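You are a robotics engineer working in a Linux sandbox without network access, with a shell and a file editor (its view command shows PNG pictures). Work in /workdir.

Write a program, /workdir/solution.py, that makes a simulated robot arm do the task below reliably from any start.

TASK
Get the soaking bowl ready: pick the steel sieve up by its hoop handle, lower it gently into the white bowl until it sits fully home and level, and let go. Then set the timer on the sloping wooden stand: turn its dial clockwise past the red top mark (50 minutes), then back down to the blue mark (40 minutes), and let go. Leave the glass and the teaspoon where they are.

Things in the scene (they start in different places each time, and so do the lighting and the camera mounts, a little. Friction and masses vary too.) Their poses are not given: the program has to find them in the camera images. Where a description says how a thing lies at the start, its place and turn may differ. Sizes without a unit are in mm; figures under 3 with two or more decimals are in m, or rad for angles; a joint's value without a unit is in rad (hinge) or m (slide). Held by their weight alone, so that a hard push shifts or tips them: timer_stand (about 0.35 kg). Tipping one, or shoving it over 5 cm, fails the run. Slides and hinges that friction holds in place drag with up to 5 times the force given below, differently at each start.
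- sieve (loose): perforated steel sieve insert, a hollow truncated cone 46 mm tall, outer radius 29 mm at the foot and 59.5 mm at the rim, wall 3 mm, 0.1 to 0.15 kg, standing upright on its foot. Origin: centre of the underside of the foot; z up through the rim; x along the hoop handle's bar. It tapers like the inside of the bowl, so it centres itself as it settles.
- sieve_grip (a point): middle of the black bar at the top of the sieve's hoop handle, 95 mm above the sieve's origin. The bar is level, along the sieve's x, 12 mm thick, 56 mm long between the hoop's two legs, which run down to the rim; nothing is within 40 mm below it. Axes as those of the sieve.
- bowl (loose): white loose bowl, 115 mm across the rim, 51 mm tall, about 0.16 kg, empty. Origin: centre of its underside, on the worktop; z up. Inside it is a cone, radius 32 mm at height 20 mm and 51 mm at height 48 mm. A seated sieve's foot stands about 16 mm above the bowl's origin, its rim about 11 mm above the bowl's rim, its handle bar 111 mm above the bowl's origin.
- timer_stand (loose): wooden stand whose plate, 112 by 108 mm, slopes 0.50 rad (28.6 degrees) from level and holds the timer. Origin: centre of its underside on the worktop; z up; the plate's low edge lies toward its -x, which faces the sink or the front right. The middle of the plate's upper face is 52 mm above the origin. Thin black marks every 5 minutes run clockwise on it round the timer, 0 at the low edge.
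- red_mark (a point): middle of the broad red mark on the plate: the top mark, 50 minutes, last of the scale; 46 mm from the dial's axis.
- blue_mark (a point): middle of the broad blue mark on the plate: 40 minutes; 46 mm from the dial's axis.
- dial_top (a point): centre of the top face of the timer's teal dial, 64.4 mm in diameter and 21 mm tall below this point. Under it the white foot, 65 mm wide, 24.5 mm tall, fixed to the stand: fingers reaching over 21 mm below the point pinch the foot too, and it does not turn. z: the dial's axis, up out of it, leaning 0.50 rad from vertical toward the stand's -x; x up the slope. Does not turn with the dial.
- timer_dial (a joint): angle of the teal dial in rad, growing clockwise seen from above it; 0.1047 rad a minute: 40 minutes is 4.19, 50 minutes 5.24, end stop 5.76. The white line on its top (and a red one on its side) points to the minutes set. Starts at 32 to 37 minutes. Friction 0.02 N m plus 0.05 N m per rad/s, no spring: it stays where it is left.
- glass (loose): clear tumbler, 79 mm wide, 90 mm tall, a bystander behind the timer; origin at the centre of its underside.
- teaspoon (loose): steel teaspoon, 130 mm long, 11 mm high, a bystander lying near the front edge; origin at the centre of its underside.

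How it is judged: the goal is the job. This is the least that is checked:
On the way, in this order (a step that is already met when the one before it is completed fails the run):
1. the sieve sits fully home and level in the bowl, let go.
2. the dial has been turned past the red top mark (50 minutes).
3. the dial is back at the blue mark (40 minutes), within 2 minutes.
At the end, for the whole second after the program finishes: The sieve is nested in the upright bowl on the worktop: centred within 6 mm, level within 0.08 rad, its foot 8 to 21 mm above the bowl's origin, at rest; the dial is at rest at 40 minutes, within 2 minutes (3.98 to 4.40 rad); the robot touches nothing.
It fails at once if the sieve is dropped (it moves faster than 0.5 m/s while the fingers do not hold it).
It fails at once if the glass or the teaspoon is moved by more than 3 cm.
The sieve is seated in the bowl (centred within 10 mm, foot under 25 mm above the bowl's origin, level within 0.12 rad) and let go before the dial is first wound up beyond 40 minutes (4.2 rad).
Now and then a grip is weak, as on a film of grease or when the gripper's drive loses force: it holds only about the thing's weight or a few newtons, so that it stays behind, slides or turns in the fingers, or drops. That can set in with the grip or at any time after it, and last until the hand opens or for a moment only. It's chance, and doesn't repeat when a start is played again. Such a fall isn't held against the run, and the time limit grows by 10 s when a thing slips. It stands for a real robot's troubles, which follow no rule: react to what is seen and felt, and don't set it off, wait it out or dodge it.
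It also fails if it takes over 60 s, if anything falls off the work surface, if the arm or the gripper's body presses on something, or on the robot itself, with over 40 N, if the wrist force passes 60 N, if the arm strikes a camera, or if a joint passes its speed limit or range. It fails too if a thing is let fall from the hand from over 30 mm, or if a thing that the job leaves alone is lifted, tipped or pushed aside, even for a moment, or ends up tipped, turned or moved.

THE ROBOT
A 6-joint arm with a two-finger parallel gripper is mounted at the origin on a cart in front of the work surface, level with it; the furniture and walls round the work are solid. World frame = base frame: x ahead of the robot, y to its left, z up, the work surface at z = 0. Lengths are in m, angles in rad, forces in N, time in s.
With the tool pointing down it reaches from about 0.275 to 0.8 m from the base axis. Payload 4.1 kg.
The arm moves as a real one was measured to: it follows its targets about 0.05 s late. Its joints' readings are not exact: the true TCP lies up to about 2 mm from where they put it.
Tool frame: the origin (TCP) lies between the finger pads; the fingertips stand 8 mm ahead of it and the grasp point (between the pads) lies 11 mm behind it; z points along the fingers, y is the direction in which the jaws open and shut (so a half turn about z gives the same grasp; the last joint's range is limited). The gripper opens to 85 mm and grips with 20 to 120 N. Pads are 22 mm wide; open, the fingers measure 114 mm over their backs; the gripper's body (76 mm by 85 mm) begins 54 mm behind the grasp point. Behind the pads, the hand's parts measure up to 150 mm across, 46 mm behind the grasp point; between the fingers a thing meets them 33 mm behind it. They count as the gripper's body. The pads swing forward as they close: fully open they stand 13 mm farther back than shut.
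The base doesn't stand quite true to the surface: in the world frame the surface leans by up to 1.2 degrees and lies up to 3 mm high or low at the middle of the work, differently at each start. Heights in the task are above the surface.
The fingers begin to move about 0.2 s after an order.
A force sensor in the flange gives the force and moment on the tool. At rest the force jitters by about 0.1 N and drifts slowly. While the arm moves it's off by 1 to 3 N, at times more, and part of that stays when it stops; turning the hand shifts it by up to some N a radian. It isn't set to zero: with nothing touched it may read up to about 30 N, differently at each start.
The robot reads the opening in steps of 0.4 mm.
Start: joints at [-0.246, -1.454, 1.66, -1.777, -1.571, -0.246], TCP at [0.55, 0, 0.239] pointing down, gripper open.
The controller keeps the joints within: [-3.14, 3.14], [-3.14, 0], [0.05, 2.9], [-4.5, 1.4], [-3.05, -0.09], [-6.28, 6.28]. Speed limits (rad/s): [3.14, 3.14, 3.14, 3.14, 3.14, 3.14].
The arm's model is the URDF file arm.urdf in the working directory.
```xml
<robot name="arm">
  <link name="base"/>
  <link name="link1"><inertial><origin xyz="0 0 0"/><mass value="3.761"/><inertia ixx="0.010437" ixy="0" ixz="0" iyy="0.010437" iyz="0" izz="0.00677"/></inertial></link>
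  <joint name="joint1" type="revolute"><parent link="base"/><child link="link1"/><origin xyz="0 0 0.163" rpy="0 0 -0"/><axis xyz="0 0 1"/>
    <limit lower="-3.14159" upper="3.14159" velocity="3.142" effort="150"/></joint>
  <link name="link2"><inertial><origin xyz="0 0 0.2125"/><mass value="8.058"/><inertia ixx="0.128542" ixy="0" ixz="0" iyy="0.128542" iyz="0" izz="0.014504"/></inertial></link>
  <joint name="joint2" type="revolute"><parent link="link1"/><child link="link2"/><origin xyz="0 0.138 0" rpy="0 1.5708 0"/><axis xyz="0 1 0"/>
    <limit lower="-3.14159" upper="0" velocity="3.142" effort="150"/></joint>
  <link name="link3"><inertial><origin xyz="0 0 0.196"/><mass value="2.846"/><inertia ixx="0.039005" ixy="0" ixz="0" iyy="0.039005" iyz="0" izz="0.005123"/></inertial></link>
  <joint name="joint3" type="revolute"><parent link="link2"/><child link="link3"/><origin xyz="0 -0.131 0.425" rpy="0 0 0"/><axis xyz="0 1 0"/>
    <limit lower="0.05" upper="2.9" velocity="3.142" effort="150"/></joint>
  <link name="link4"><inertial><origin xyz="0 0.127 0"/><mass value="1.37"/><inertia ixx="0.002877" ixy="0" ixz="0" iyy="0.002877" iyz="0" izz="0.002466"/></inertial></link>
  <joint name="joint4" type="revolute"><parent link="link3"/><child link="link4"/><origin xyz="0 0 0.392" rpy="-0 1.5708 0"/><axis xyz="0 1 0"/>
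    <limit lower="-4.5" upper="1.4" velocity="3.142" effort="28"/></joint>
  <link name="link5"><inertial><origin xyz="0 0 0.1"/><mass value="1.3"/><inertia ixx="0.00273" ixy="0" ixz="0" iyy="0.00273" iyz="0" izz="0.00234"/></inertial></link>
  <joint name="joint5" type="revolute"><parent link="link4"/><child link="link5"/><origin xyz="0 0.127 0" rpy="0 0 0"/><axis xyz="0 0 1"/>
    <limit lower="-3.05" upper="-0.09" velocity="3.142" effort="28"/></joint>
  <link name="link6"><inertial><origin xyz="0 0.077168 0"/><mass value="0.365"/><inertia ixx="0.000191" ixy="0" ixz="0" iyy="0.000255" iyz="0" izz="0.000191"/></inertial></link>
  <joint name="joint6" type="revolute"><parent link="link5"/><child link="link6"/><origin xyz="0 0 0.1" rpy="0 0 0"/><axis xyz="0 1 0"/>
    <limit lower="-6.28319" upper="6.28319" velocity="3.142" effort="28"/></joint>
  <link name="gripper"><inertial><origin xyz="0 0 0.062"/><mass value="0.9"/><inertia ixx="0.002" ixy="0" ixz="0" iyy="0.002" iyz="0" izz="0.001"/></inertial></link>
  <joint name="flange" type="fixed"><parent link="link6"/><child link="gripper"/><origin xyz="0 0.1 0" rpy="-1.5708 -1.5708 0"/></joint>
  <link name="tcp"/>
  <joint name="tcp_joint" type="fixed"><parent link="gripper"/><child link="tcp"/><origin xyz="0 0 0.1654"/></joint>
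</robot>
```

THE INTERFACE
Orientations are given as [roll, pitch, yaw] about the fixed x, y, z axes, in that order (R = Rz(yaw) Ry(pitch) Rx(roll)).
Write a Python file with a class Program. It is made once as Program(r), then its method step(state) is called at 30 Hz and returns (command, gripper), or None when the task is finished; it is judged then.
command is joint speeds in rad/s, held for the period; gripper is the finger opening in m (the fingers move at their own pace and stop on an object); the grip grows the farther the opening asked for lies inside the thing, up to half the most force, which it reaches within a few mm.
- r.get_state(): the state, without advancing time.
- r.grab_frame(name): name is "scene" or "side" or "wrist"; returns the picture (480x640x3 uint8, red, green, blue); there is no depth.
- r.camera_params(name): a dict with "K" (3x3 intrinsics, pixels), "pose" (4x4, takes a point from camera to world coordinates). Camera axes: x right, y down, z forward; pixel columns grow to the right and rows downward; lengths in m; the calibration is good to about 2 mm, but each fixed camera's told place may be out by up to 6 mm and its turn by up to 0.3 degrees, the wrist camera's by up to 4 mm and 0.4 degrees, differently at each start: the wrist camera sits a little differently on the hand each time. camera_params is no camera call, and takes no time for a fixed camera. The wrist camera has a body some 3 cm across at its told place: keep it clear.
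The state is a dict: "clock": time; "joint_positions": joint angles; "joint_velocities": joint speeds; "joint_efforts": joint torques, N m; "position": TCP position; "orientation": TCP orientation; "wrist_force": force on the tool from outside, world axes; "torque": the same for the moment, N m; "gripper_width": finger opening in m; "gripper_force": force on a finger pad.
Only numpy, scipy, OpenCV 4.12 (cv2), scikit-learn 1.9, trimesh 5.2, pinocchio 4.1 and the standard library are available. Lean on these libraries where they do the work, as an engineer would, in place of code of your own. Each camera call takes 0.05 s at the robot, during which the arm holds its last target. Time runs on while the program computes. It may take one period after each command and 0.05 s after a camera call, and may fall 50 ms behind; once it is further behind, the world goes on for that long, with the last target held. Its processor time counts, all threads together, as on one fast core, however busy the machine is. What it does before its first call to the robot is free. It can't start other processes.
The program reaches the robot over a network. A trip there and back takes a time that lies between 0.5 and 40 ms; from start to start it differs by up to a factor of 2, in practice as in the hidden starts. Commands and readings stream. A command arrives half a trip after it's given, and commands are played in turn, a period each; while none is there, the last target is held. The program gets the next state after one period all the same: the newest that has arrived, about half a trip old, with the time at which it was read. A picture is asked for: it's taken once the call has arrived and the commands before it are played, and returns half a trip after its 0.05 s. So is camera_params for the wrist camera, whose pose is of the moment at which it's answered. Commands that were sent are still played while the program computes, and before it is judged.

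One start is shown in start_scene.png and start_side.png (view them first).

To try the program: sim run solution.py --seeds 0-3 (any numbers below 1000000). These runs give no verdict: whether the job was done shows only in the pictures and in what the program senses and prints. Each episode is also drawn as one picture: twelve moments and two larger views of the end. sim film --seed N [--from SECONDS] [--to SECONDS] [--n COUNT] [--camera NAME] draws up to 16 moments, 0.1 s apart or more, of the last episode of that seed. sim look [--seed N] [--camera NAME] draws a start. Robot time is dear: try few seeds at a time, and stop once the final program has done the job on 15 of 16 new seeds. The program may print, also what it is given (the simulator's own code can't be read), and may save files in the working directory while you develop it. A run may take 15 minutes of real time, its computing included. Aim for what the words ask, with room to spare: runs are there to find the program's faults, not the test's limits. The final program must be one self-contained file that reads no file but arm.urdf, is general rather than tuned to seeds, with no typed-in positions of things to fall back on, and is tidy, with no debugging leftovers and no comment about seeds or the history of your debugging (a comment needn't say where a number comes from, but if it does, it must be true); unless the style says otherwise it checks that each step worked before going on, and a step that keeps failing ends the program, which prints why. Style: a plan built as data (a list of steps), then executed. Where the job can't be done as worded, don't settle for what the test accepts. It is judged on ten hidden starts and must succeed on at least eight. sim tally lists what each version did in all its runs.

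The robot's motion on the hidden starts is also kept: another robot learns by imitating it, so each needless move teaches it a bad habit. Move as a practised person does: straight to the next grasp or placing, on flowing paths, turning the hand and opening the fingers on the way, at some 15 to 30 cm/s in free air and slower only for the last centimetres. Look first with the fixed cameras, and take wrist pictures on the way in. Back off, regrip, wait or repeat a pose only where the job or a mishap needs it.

```bash
cd /workdir; ls -la; sim --help; nproc; which python python3
```

View /workdir/start_scene.png

View /workdir/start_side.png

```text
total 960
drwxr-xr-x  3 agent agent   4096 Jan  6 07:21 .
drwxr-xr-x 23 root  root    4096 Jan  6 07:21 ..
-rw-r--r--  1 agent agent   2853 Jan  1  1970 arm.urdf
drwxr-xr-x  2 agent agent   4096 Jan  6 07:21 pics
-rw-r--r--  1 agent agent 471348 Jan  1  1970 start_scene.png
-rw-r--r--  1 agent agent 488038 Jan  1  1970 start_side.png
usage: sim [-h] {run,look,film,tally} ...

positional arguments:
  {run,look,film,tally}

options:
  -h, --help            show this help message and exit
4
/bin/python
/bin/python3
```

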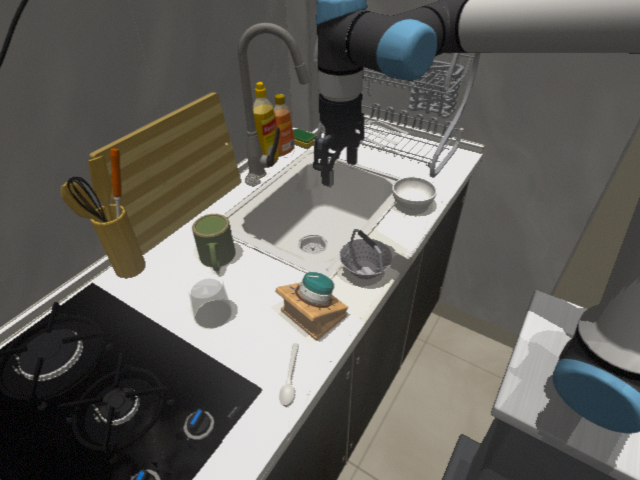

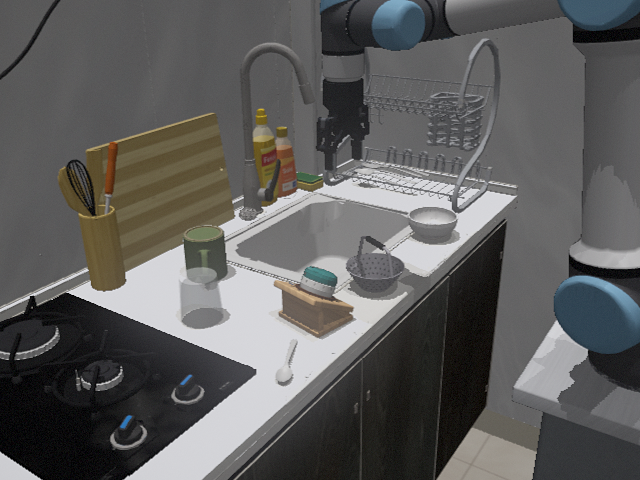

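```bash
cd /workdir; for c in run look film tally; do sim $c --help; done; sim look --seed 1; sim look --seed 1 --camera wrist; ls pics; python -c "import matplotlib, PIL; print('ok')"; pip list 2>/dev/null
```

```text
usage: sim run [-h] [--seeds SEEDS] [--film] program

positional arguments:
  program

options:
  -h, --help     show this help message and exit
  --seeds SEEDS
  --film
usage: sim look [-h] [--seed SEED] [--camera CAMERA]

options:
  -h, --help       show this help message and exit
  --seed SEED
  --camera CAMERA
usage: sim film [-h] [--seed SEED] [--from START] [--to STOP] [--n N]
                [--camera CAMERA]

options:
  -h, --help       show this help message and exit
  --seed SEED
  --from START
  --to STOP
  --n N
  --camera CAMERA
usage: sim tally [-h] [program]

positional arguments:
  program

options:
  -h, --help  show this help message and exit
picture: /workdir/pics/look_1.png
picture: /workdir/pics/look_2.png
look_1.png
look_2.png
Traceback (most recent call last):
  File "<string>", line 1, in <module>
    import matplotlib, PIL; print('ok')
    ^^^^^^^^^^^^^^^^^^^^^^
ModuleNotFoundError: No module named 'matplotlib'
```

View /workdir/pics/look_1.png

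View /workdir/pics/look_2.png

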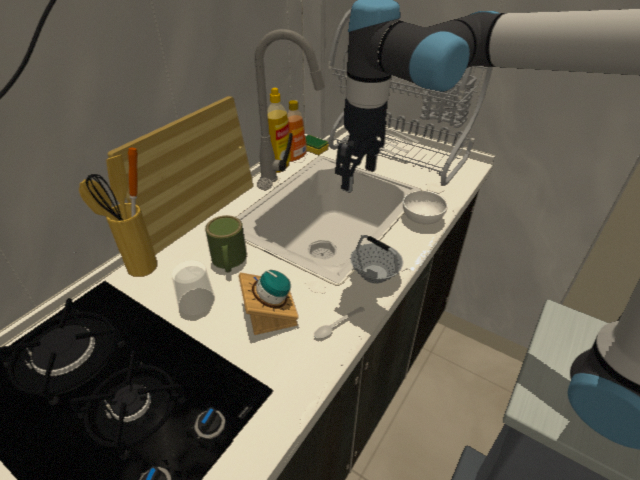

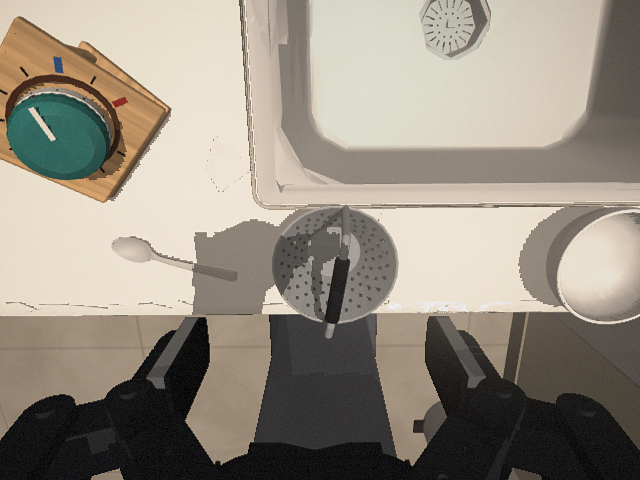

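```bash
cd /workdir; mkdir -p data dev; cat > dev/cap.py <<'E'
import numpy as np, pickle, os, glob
class Program:
    def __init__(s, r):
        s.r=r
        d={'state':r.get_state()}
        for n in ('scene','side','wrist'):
            d[n]=(r.grab_frame(n), r.camera_params(n))
        print(d['state'], r.get_state()['clock'])
        for n in ('scene','side','wrist'): print(n,d[n][1])
        k=len(glob.glob('/workdir/data/start_*.pkl'))
        pickle.dump(d,open('/workdir/data/start_%d_%d.pkl'%(k,os.getpid()),'wb'))
    def step(s,st): return None
E
time sim run dev/cap.py --seeds 0-1; ls data pics
```

```text
seed 0: ran (1.47 s)
  peaks (forces smoothed over 0.04 s; joint_speed as a share of its limit): {'wrist_N': 0.02, 'joint_speed': 0.0}
  printed:
    {'clock': 0.0, 'joint_positions': array([-0.246108, -1.4535  ,  1.660008, -1.777296, -1.5708  , -0.246108]), 'joint_velocities': array([ 0.00181131, -0.00075589, -0.00381624, -0.00080186, -0.00293209,
           -0.00012342]), 'joint_efforts': array([-3.18476811e-01, -2.77881941e+01, -2.26938021e+01, -2.56541337e+00,
           -1.92114748e-02,  1.66070287e-02]), 'position': array([5.49979367e-01, 7.16966213e-06, 2.39301858e-01]), 'orientation': array([3.14159112e+00, 8.97079868e-06, 8.41193781e-12]), 'wrist_force': array([  4.25048851,   8.06503747, -13.50227746]), 'torque': array([ 0.14834587, -0.10792689, -0.01705   ]), 'gripper_force': 0.0, 'gripper_width': 0.085314} 0.1667
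    scene {'K': array([[432.03144408,   0.        , 316.17647353],
           [  0.        , 432.03144408, 237.48033349],
           [  0.        ,   0.        ,   1.        ]]), 'pose': array([[-0.85635973, -0.31783355,  0.40697648,  0.19346717],
           [-0.51577764,  0.56452583, -0.64442534,  0.62077086],
           [-0.02492874, -0.76176927, -0.64736862,  0.70726692],
           [ 0.        ,  0.        ,  0.        ,  1.        ]])}
    side {'K': array([[652.11455413,   0.        , 316.12755198],
           [  0.        , 652.11455413, 244.37362038],
           [  0.        ,   0.        ,   1.        ]]), 'pose': array([[-0.82846346, -0.2154026 ,  0.5169623 , -0.0905481 ],
           [-0.55967883,  0.35172315, -0.75036687,  1.00269511],
           [-0.02019664, -0.91098438, -0.41194605,  0.63360798],
           [ 0.        ,  0.        ,  0.        ,  1.        ]])}
    wrist {'K': array([[378.99105941,   0.        , 320.39150651],
           [  0.        , 378.99105941, 237.6368313 ],
           [  0.        ,   0.        ,   1.        ]]), 'pose': array([[ 1.22723380e-04, -9.46673340e-01, -3.22194928e-01,
             6.34402119e-01],
           [-9.99999968e-01, -4.51431943e-05, -2.48258152e-04,
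             2.86931639e-03],
           [ 2.20474466e-04,  3.22194948e-01, -9.46673316e-01,
             3.74639586e-01],
           [ 0.00000000e+00,  0.00000000e+00,  0.00000000e+00,
             1.00000000e+00]])}
seed 1: ran (1.47 s)
  peaks (forces smoothed over 0.04 s; joint_speed as a share of its limit): {'wrist_N': 0.01, 'joint_speed': 0.0}
  printed:
    {'clock': 0.0, 'joint_positions': array([-0.246096, -1.4535  ,  1.659996, -1.777308, -1.5708  , -0.246096]), 'joint_velocities': array([-0.00084436,  0.00047355, -0.0034584 ,  0.00089137,  0.00254183,
            0.00278933]), 'joint_efforts': array([ -0.07165506, -27.34330578, -22.74599245,  -2.57994824,
             0.05260381,   0.03866701]), 'position': array([5.49986480e-01, 1.19826882e-05, 2.39308862e-01]), 'orientation': array([ 3.14158527e+00, -1.43061213e-05,  2.40087950e-11]), 'wrist_force': array([ 1.17217412, -7.76307237, -3.48375322]), 'torque': array([-0.01586462,  0.05405279, -0.11543582]), 'gripper_force': 0.0, 'gripper_width': 0.085314} 0.1667
    scene {'K': array([[432.03144408,   0.        , 316.17647353],
           [  0.        , 432.03144408, 237.48033349],
           [  0.        ,   0.        ,   1.        ]]), 'pose': array([[-0.8274447 , -0.37081404,  0.42170158,  0.22103898],
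           [-0.56145378,  0.53260837, -0.63332296,  0.64776003],
           [ 0.01024326, -0.76080567, -0.64889892,  0.70601199],
           [ 0.        ,  0.        ,  0.        ,  1.        ]])}
    side {'K': array([[652.11455413,   0.        , 316.12755198],
           [  0.        , 652.11455413, 244.37362038],
           [  0.        ,   0.        ,   1.        ]]), 'pose': array([[-0.83800197, -0.24085119,  0.48963599, -0.06244754],
           [-0.54561174,  0.35705278, -0.7581696 ,  1.01538693],
           [ 0.00778016, -0.90249876, -0.43062217,  0.65282649],
           [ 0.        ,  0.        ,  0.        ,  1.        ]])}
    wrist {'K': array([[378.99105941,   0.        , 320.39150651],
           [  0.        , 378.99105941, 237.6368313 ],
           [  0.        ,   0.        ,   1.        ]]), 'pose': array([[ 1.22716383e-04, -9.46673423e-01, -3.22194685e-01,
             6.34402389e-01],
           [-9.99999968e-01, -4.50857533e-05, -2.48405385e-04,
             2.86590957e-03],
           [ 2.20632386e-04,  3.22194705e-01, -9.46673399e-01,
             3.74647194e-01],
           [ 0.00000000e+00,  0.00000000e+00,  0.00000000e+00,
             1.00000000e+00]])}
2 run
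data:
start_0_968.pkl
start_1_965.pkl

pics:
look_1.png
look_2.png

real	0m9.431s
user	0m0.047s
sys	0m0.009s
```

```bash
cd /workdir; rm data/start_*; sed -i '/print(/d' dev/cap.py; sed -i "s#pickle.dump.*#pickle.dump(d,open('/workdir/data/tmp.pkl','wb'))#" dev/cap.py; for s in $(seq 0 15); do sim run dev/cap.py --seeds $s >/dev/null; mv data/tmp.pkl data/s$s.pkl; done
cat > dev/mont.py <<'E'
import pickle,cv2,numpy as np
D=[pickle.load(open(f'data/s{s}.pkl','rb')) for s in range(16)]
for n in ('scene','side','wrist'):
    ims=[d[n][0][:,:,::-1] for d in D]
    if n=='scene': ims=[cv2.resize(i[140:380,170:490],None,fx=1.5,fy=1.5,interpolation=cv2.INTER_CUBIC) for i in ims]
    elif n=='side': ims=[cv2.resize(i[170:410,170:490],None,fx=1.5,fy=1.5,interpolation=cv2.INTER_CUBIC) for i in ims]
    else: ims=[cv2.resize(i,(480,360),interpolation=cv2.INTER_AREA) for i in ims]
    cv2.imwrite(f'pics/m_{n}.png',np.vstack([np.hstack(ims[4*i:4*i+4]) for i in range(4)]))
E
python dev/mont.py
```

View /workdir/pics/m_scene.png

View /workdir/pics/m_wrist.png

View /workdir/pics/m_side.png

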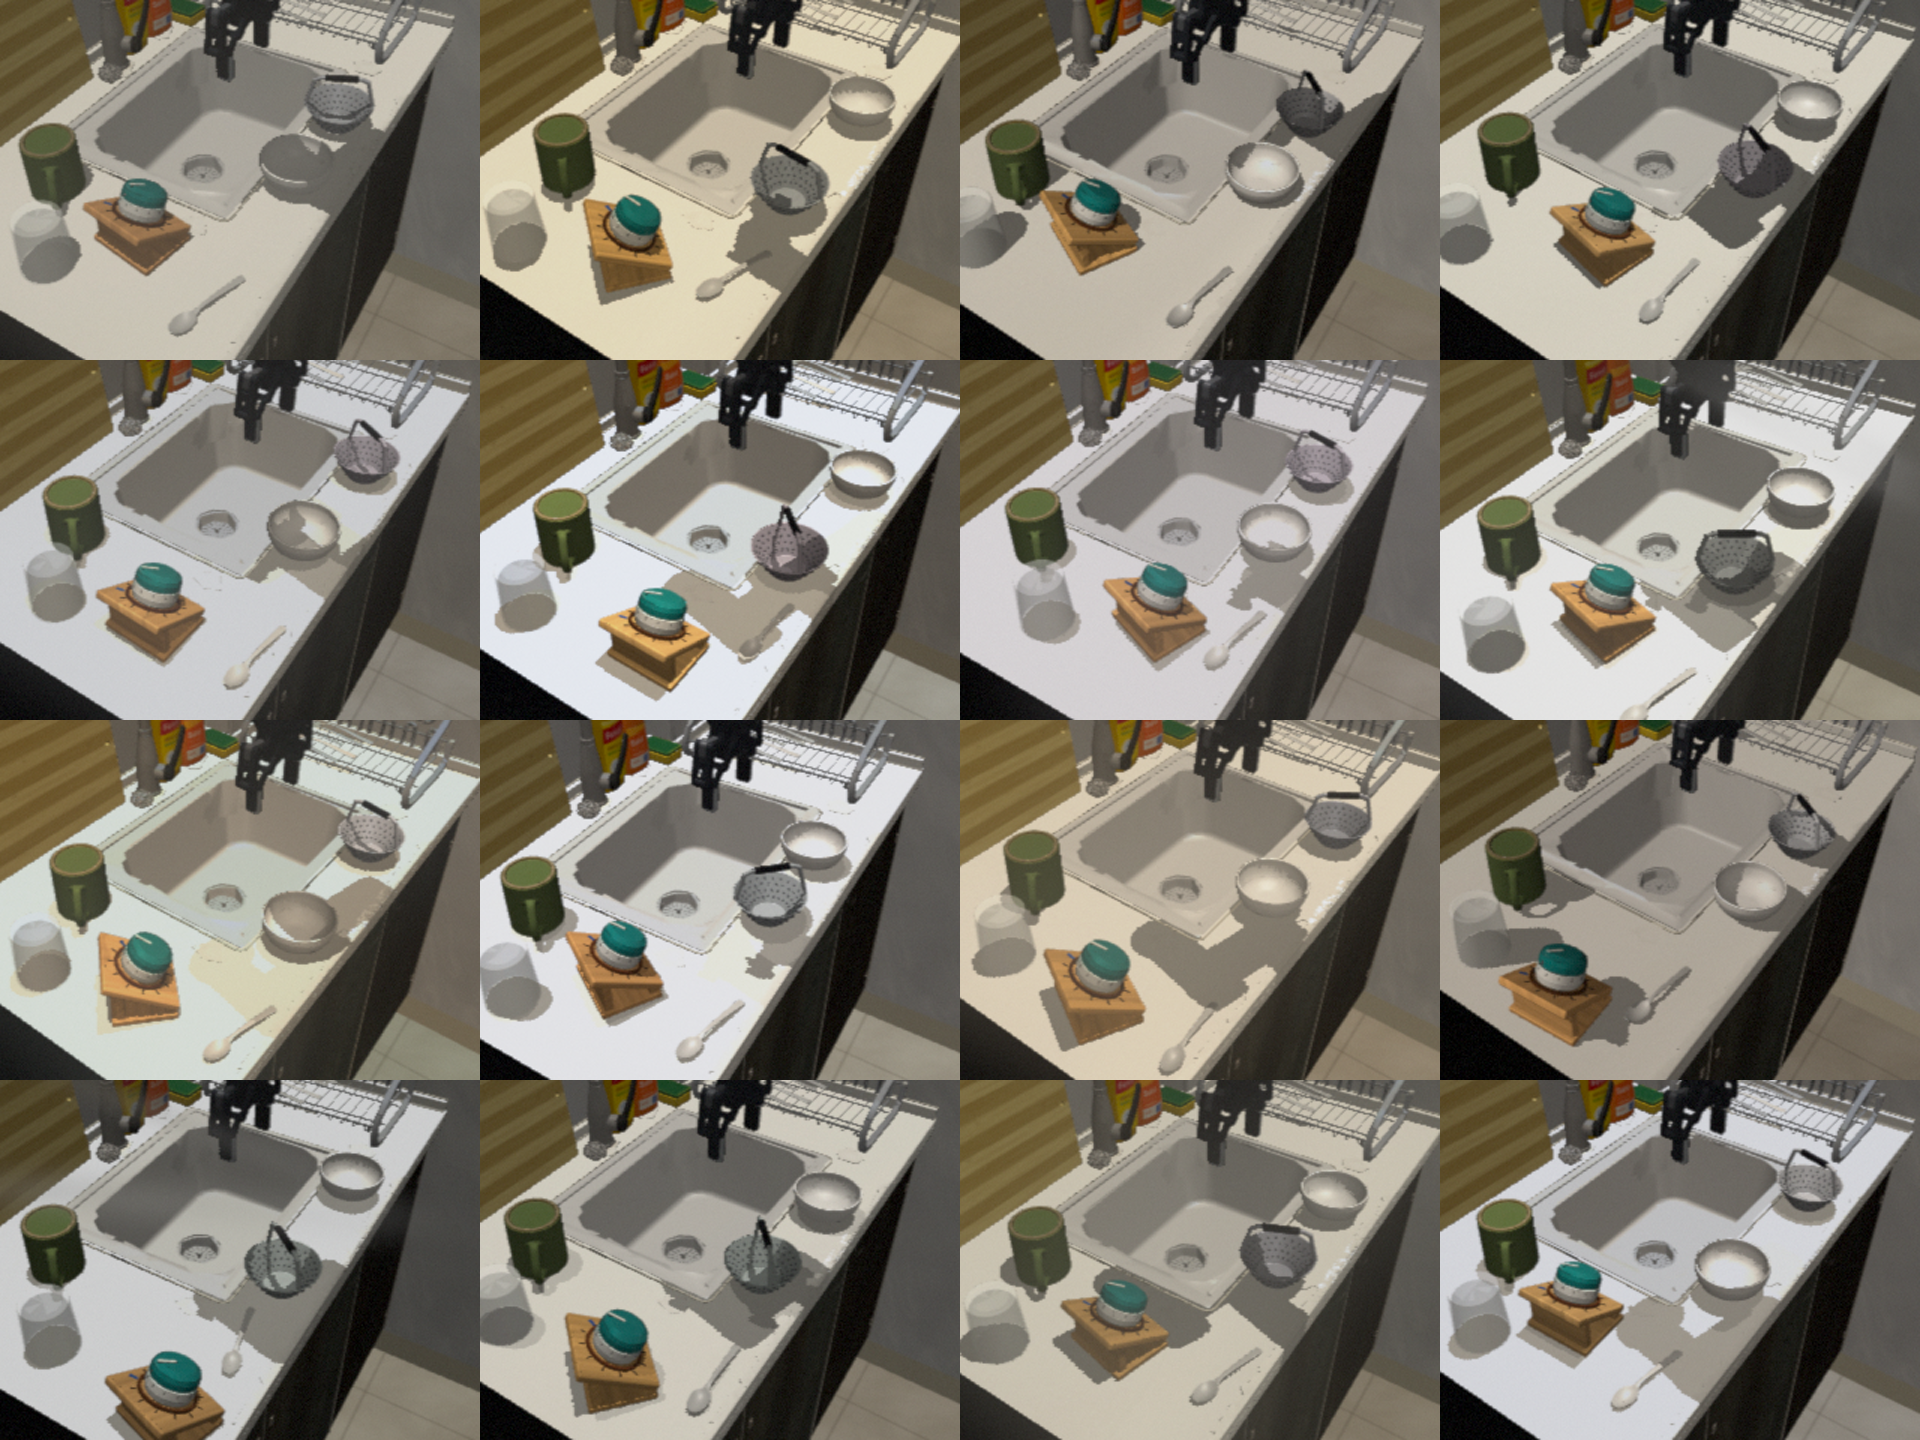

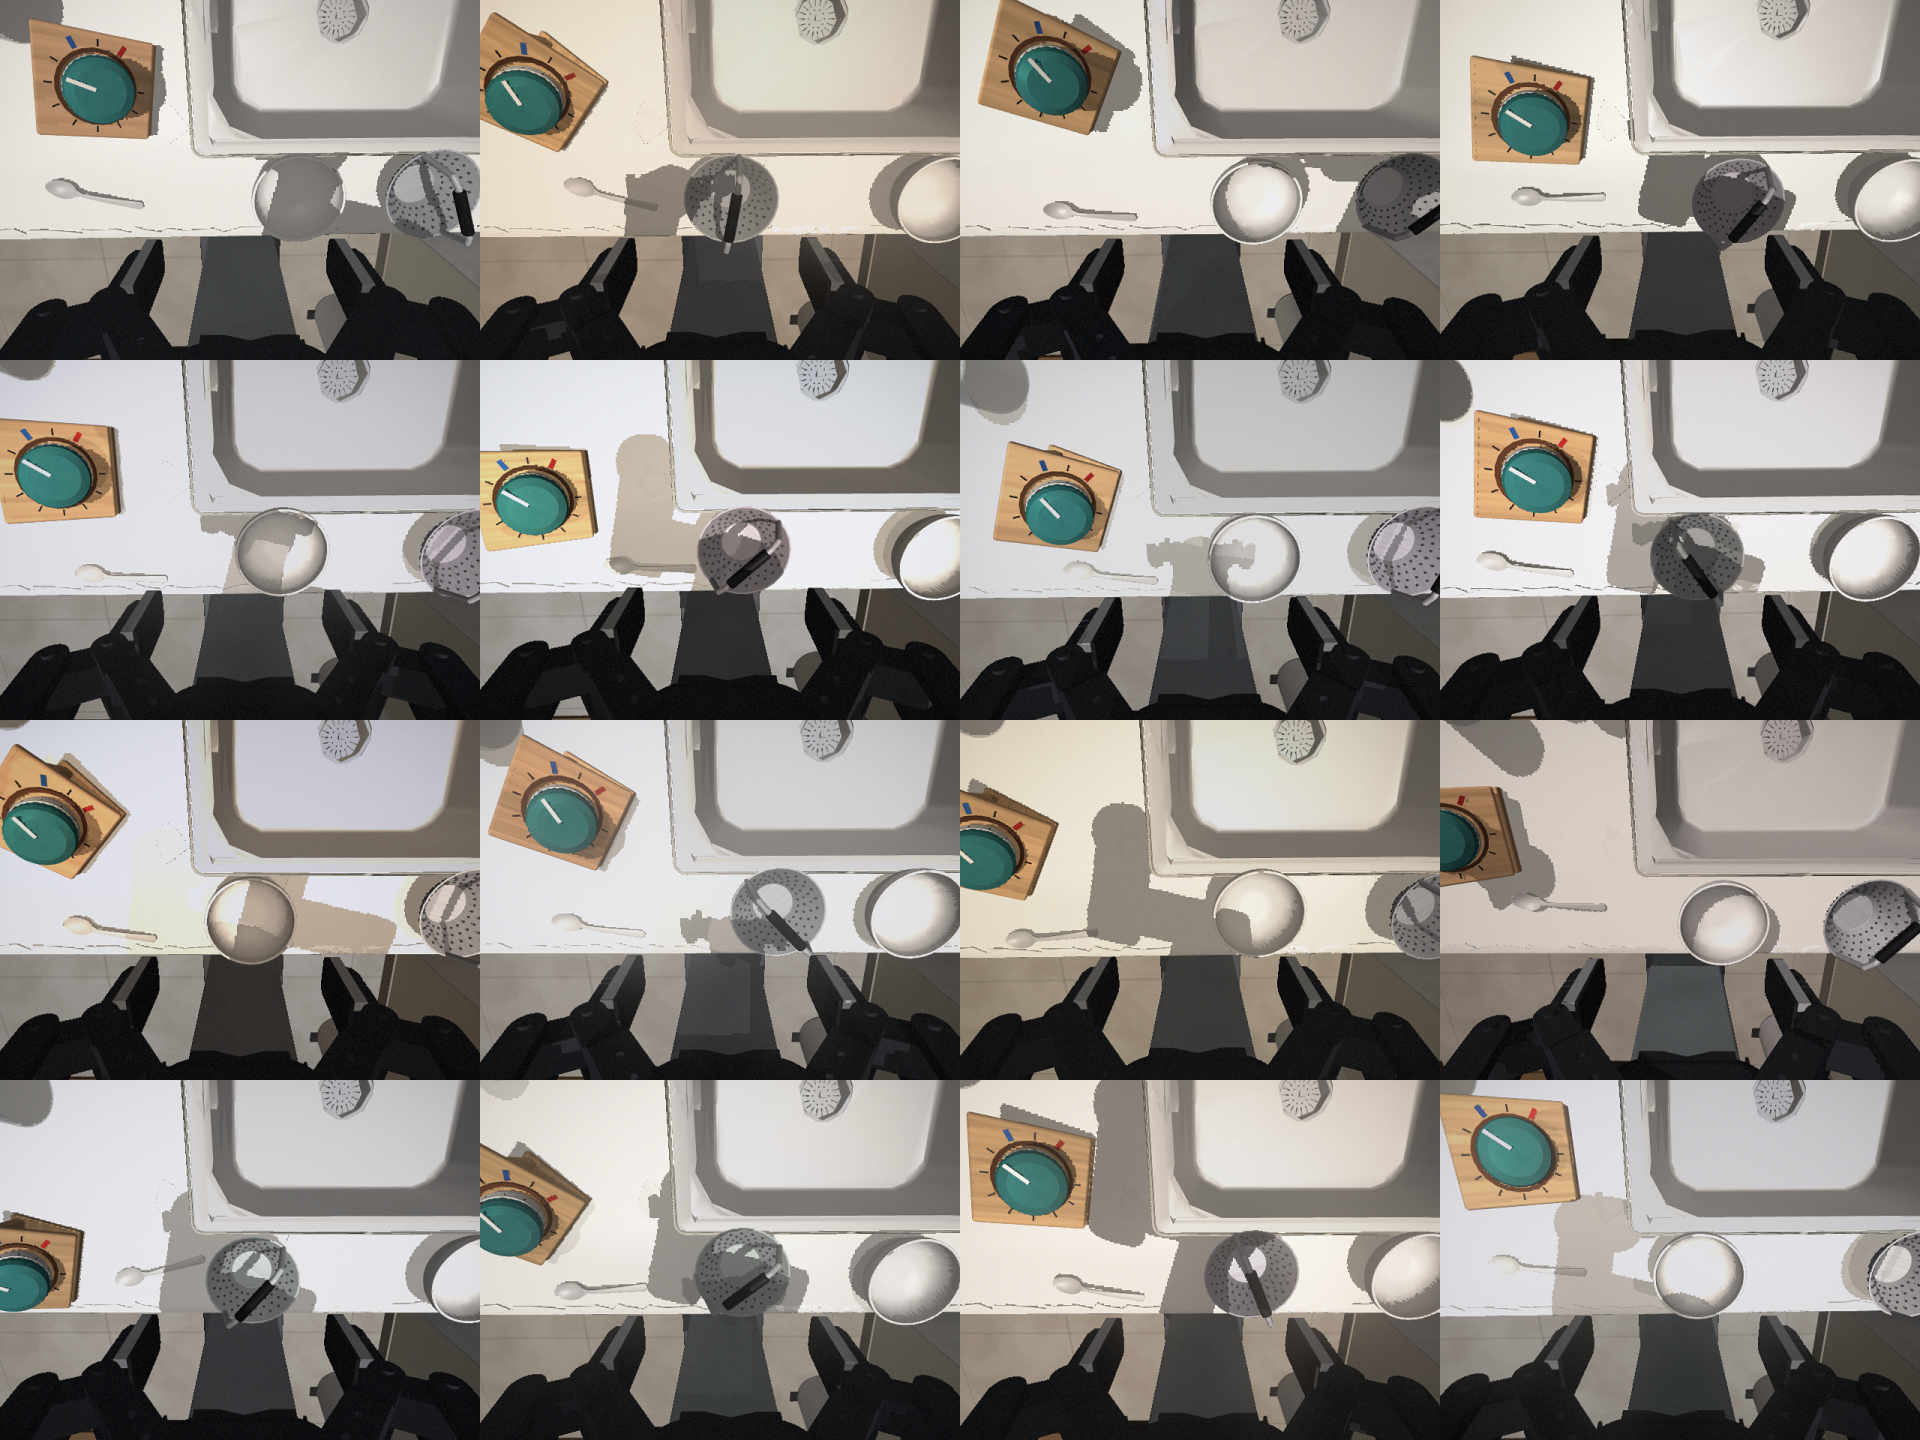

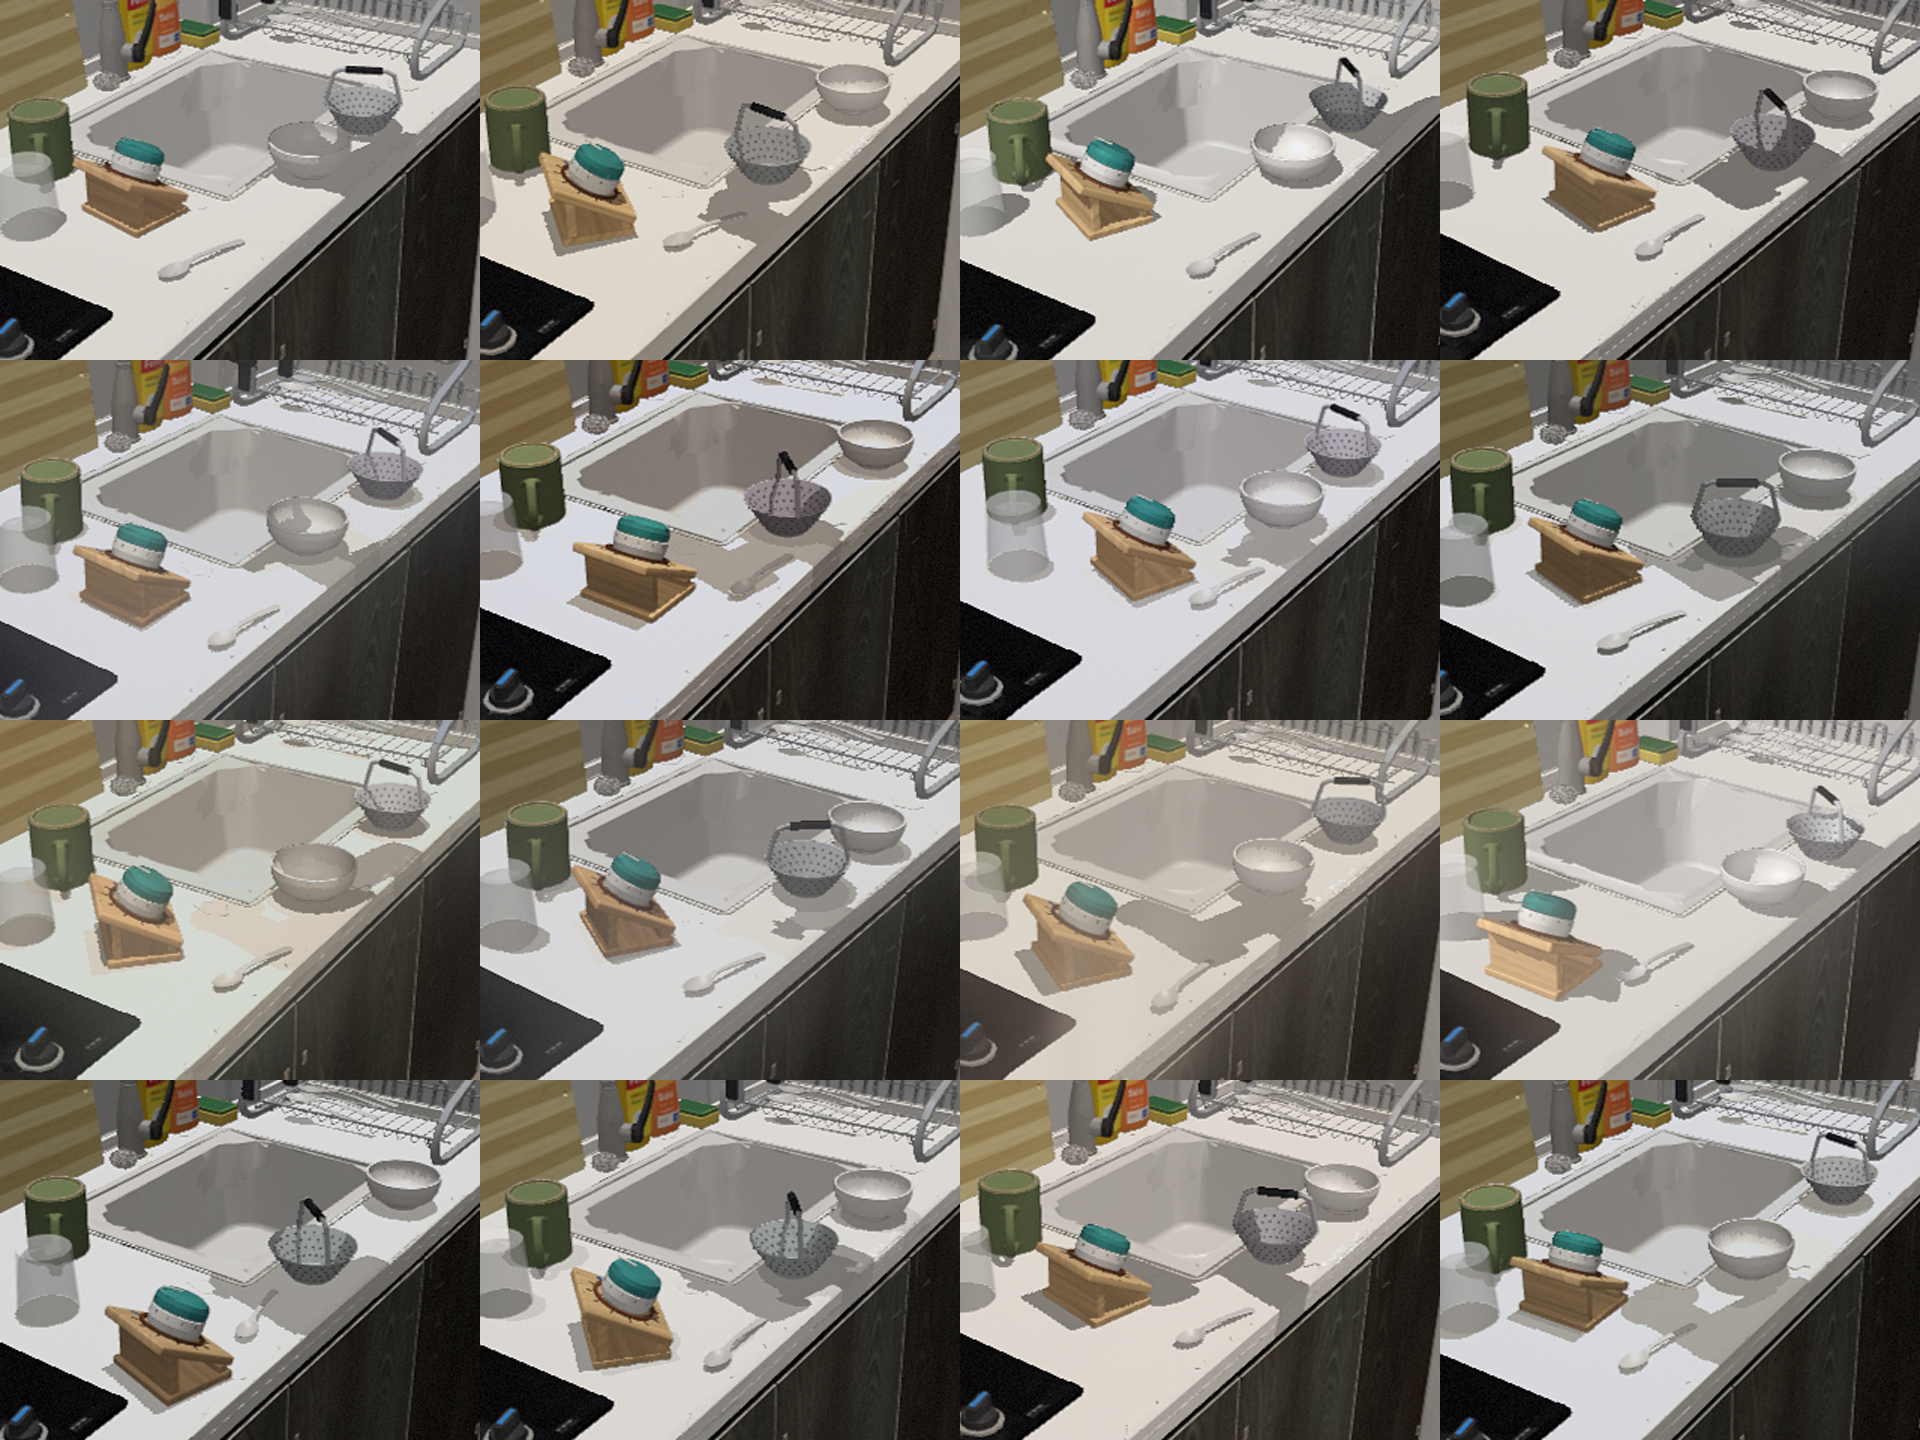

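```bash
cd /workdir; cat > dev/z.py <<'E'
import pickle,cv2,numpy as np
D=[pickle.load(open(f'data/s{s}.pkl','rb')) for s in range(16)]
def c(s,n,x,y,w=160,h=120,f=4): return cv2.resize(D[s][n][0][y:y+h,x:x+w,::-1],None,fx=f,fy=f,interpolation=cv2.INTER_NEAREST)
g=lambda i:(255*(i/255.)**.5).astype(np.uint8)
cv2.imwrite('pics/z.png',np.vstack([np.hstack([c(0,'wrist',320,205),c(6,'wrist',310,205),c(9,'wrist',320,200)]),np.hstack([g(c(0,'wrist',110,300)),g(c(0,'wrist',400,300)),c(3,'wrist',50,90)]),np.hstack([c(0,'side',320,195),c(0,'scene',300,170),c(7,'side',310,215)])]))
E
python dev/z.py
```

View /workdir/pics/z.png

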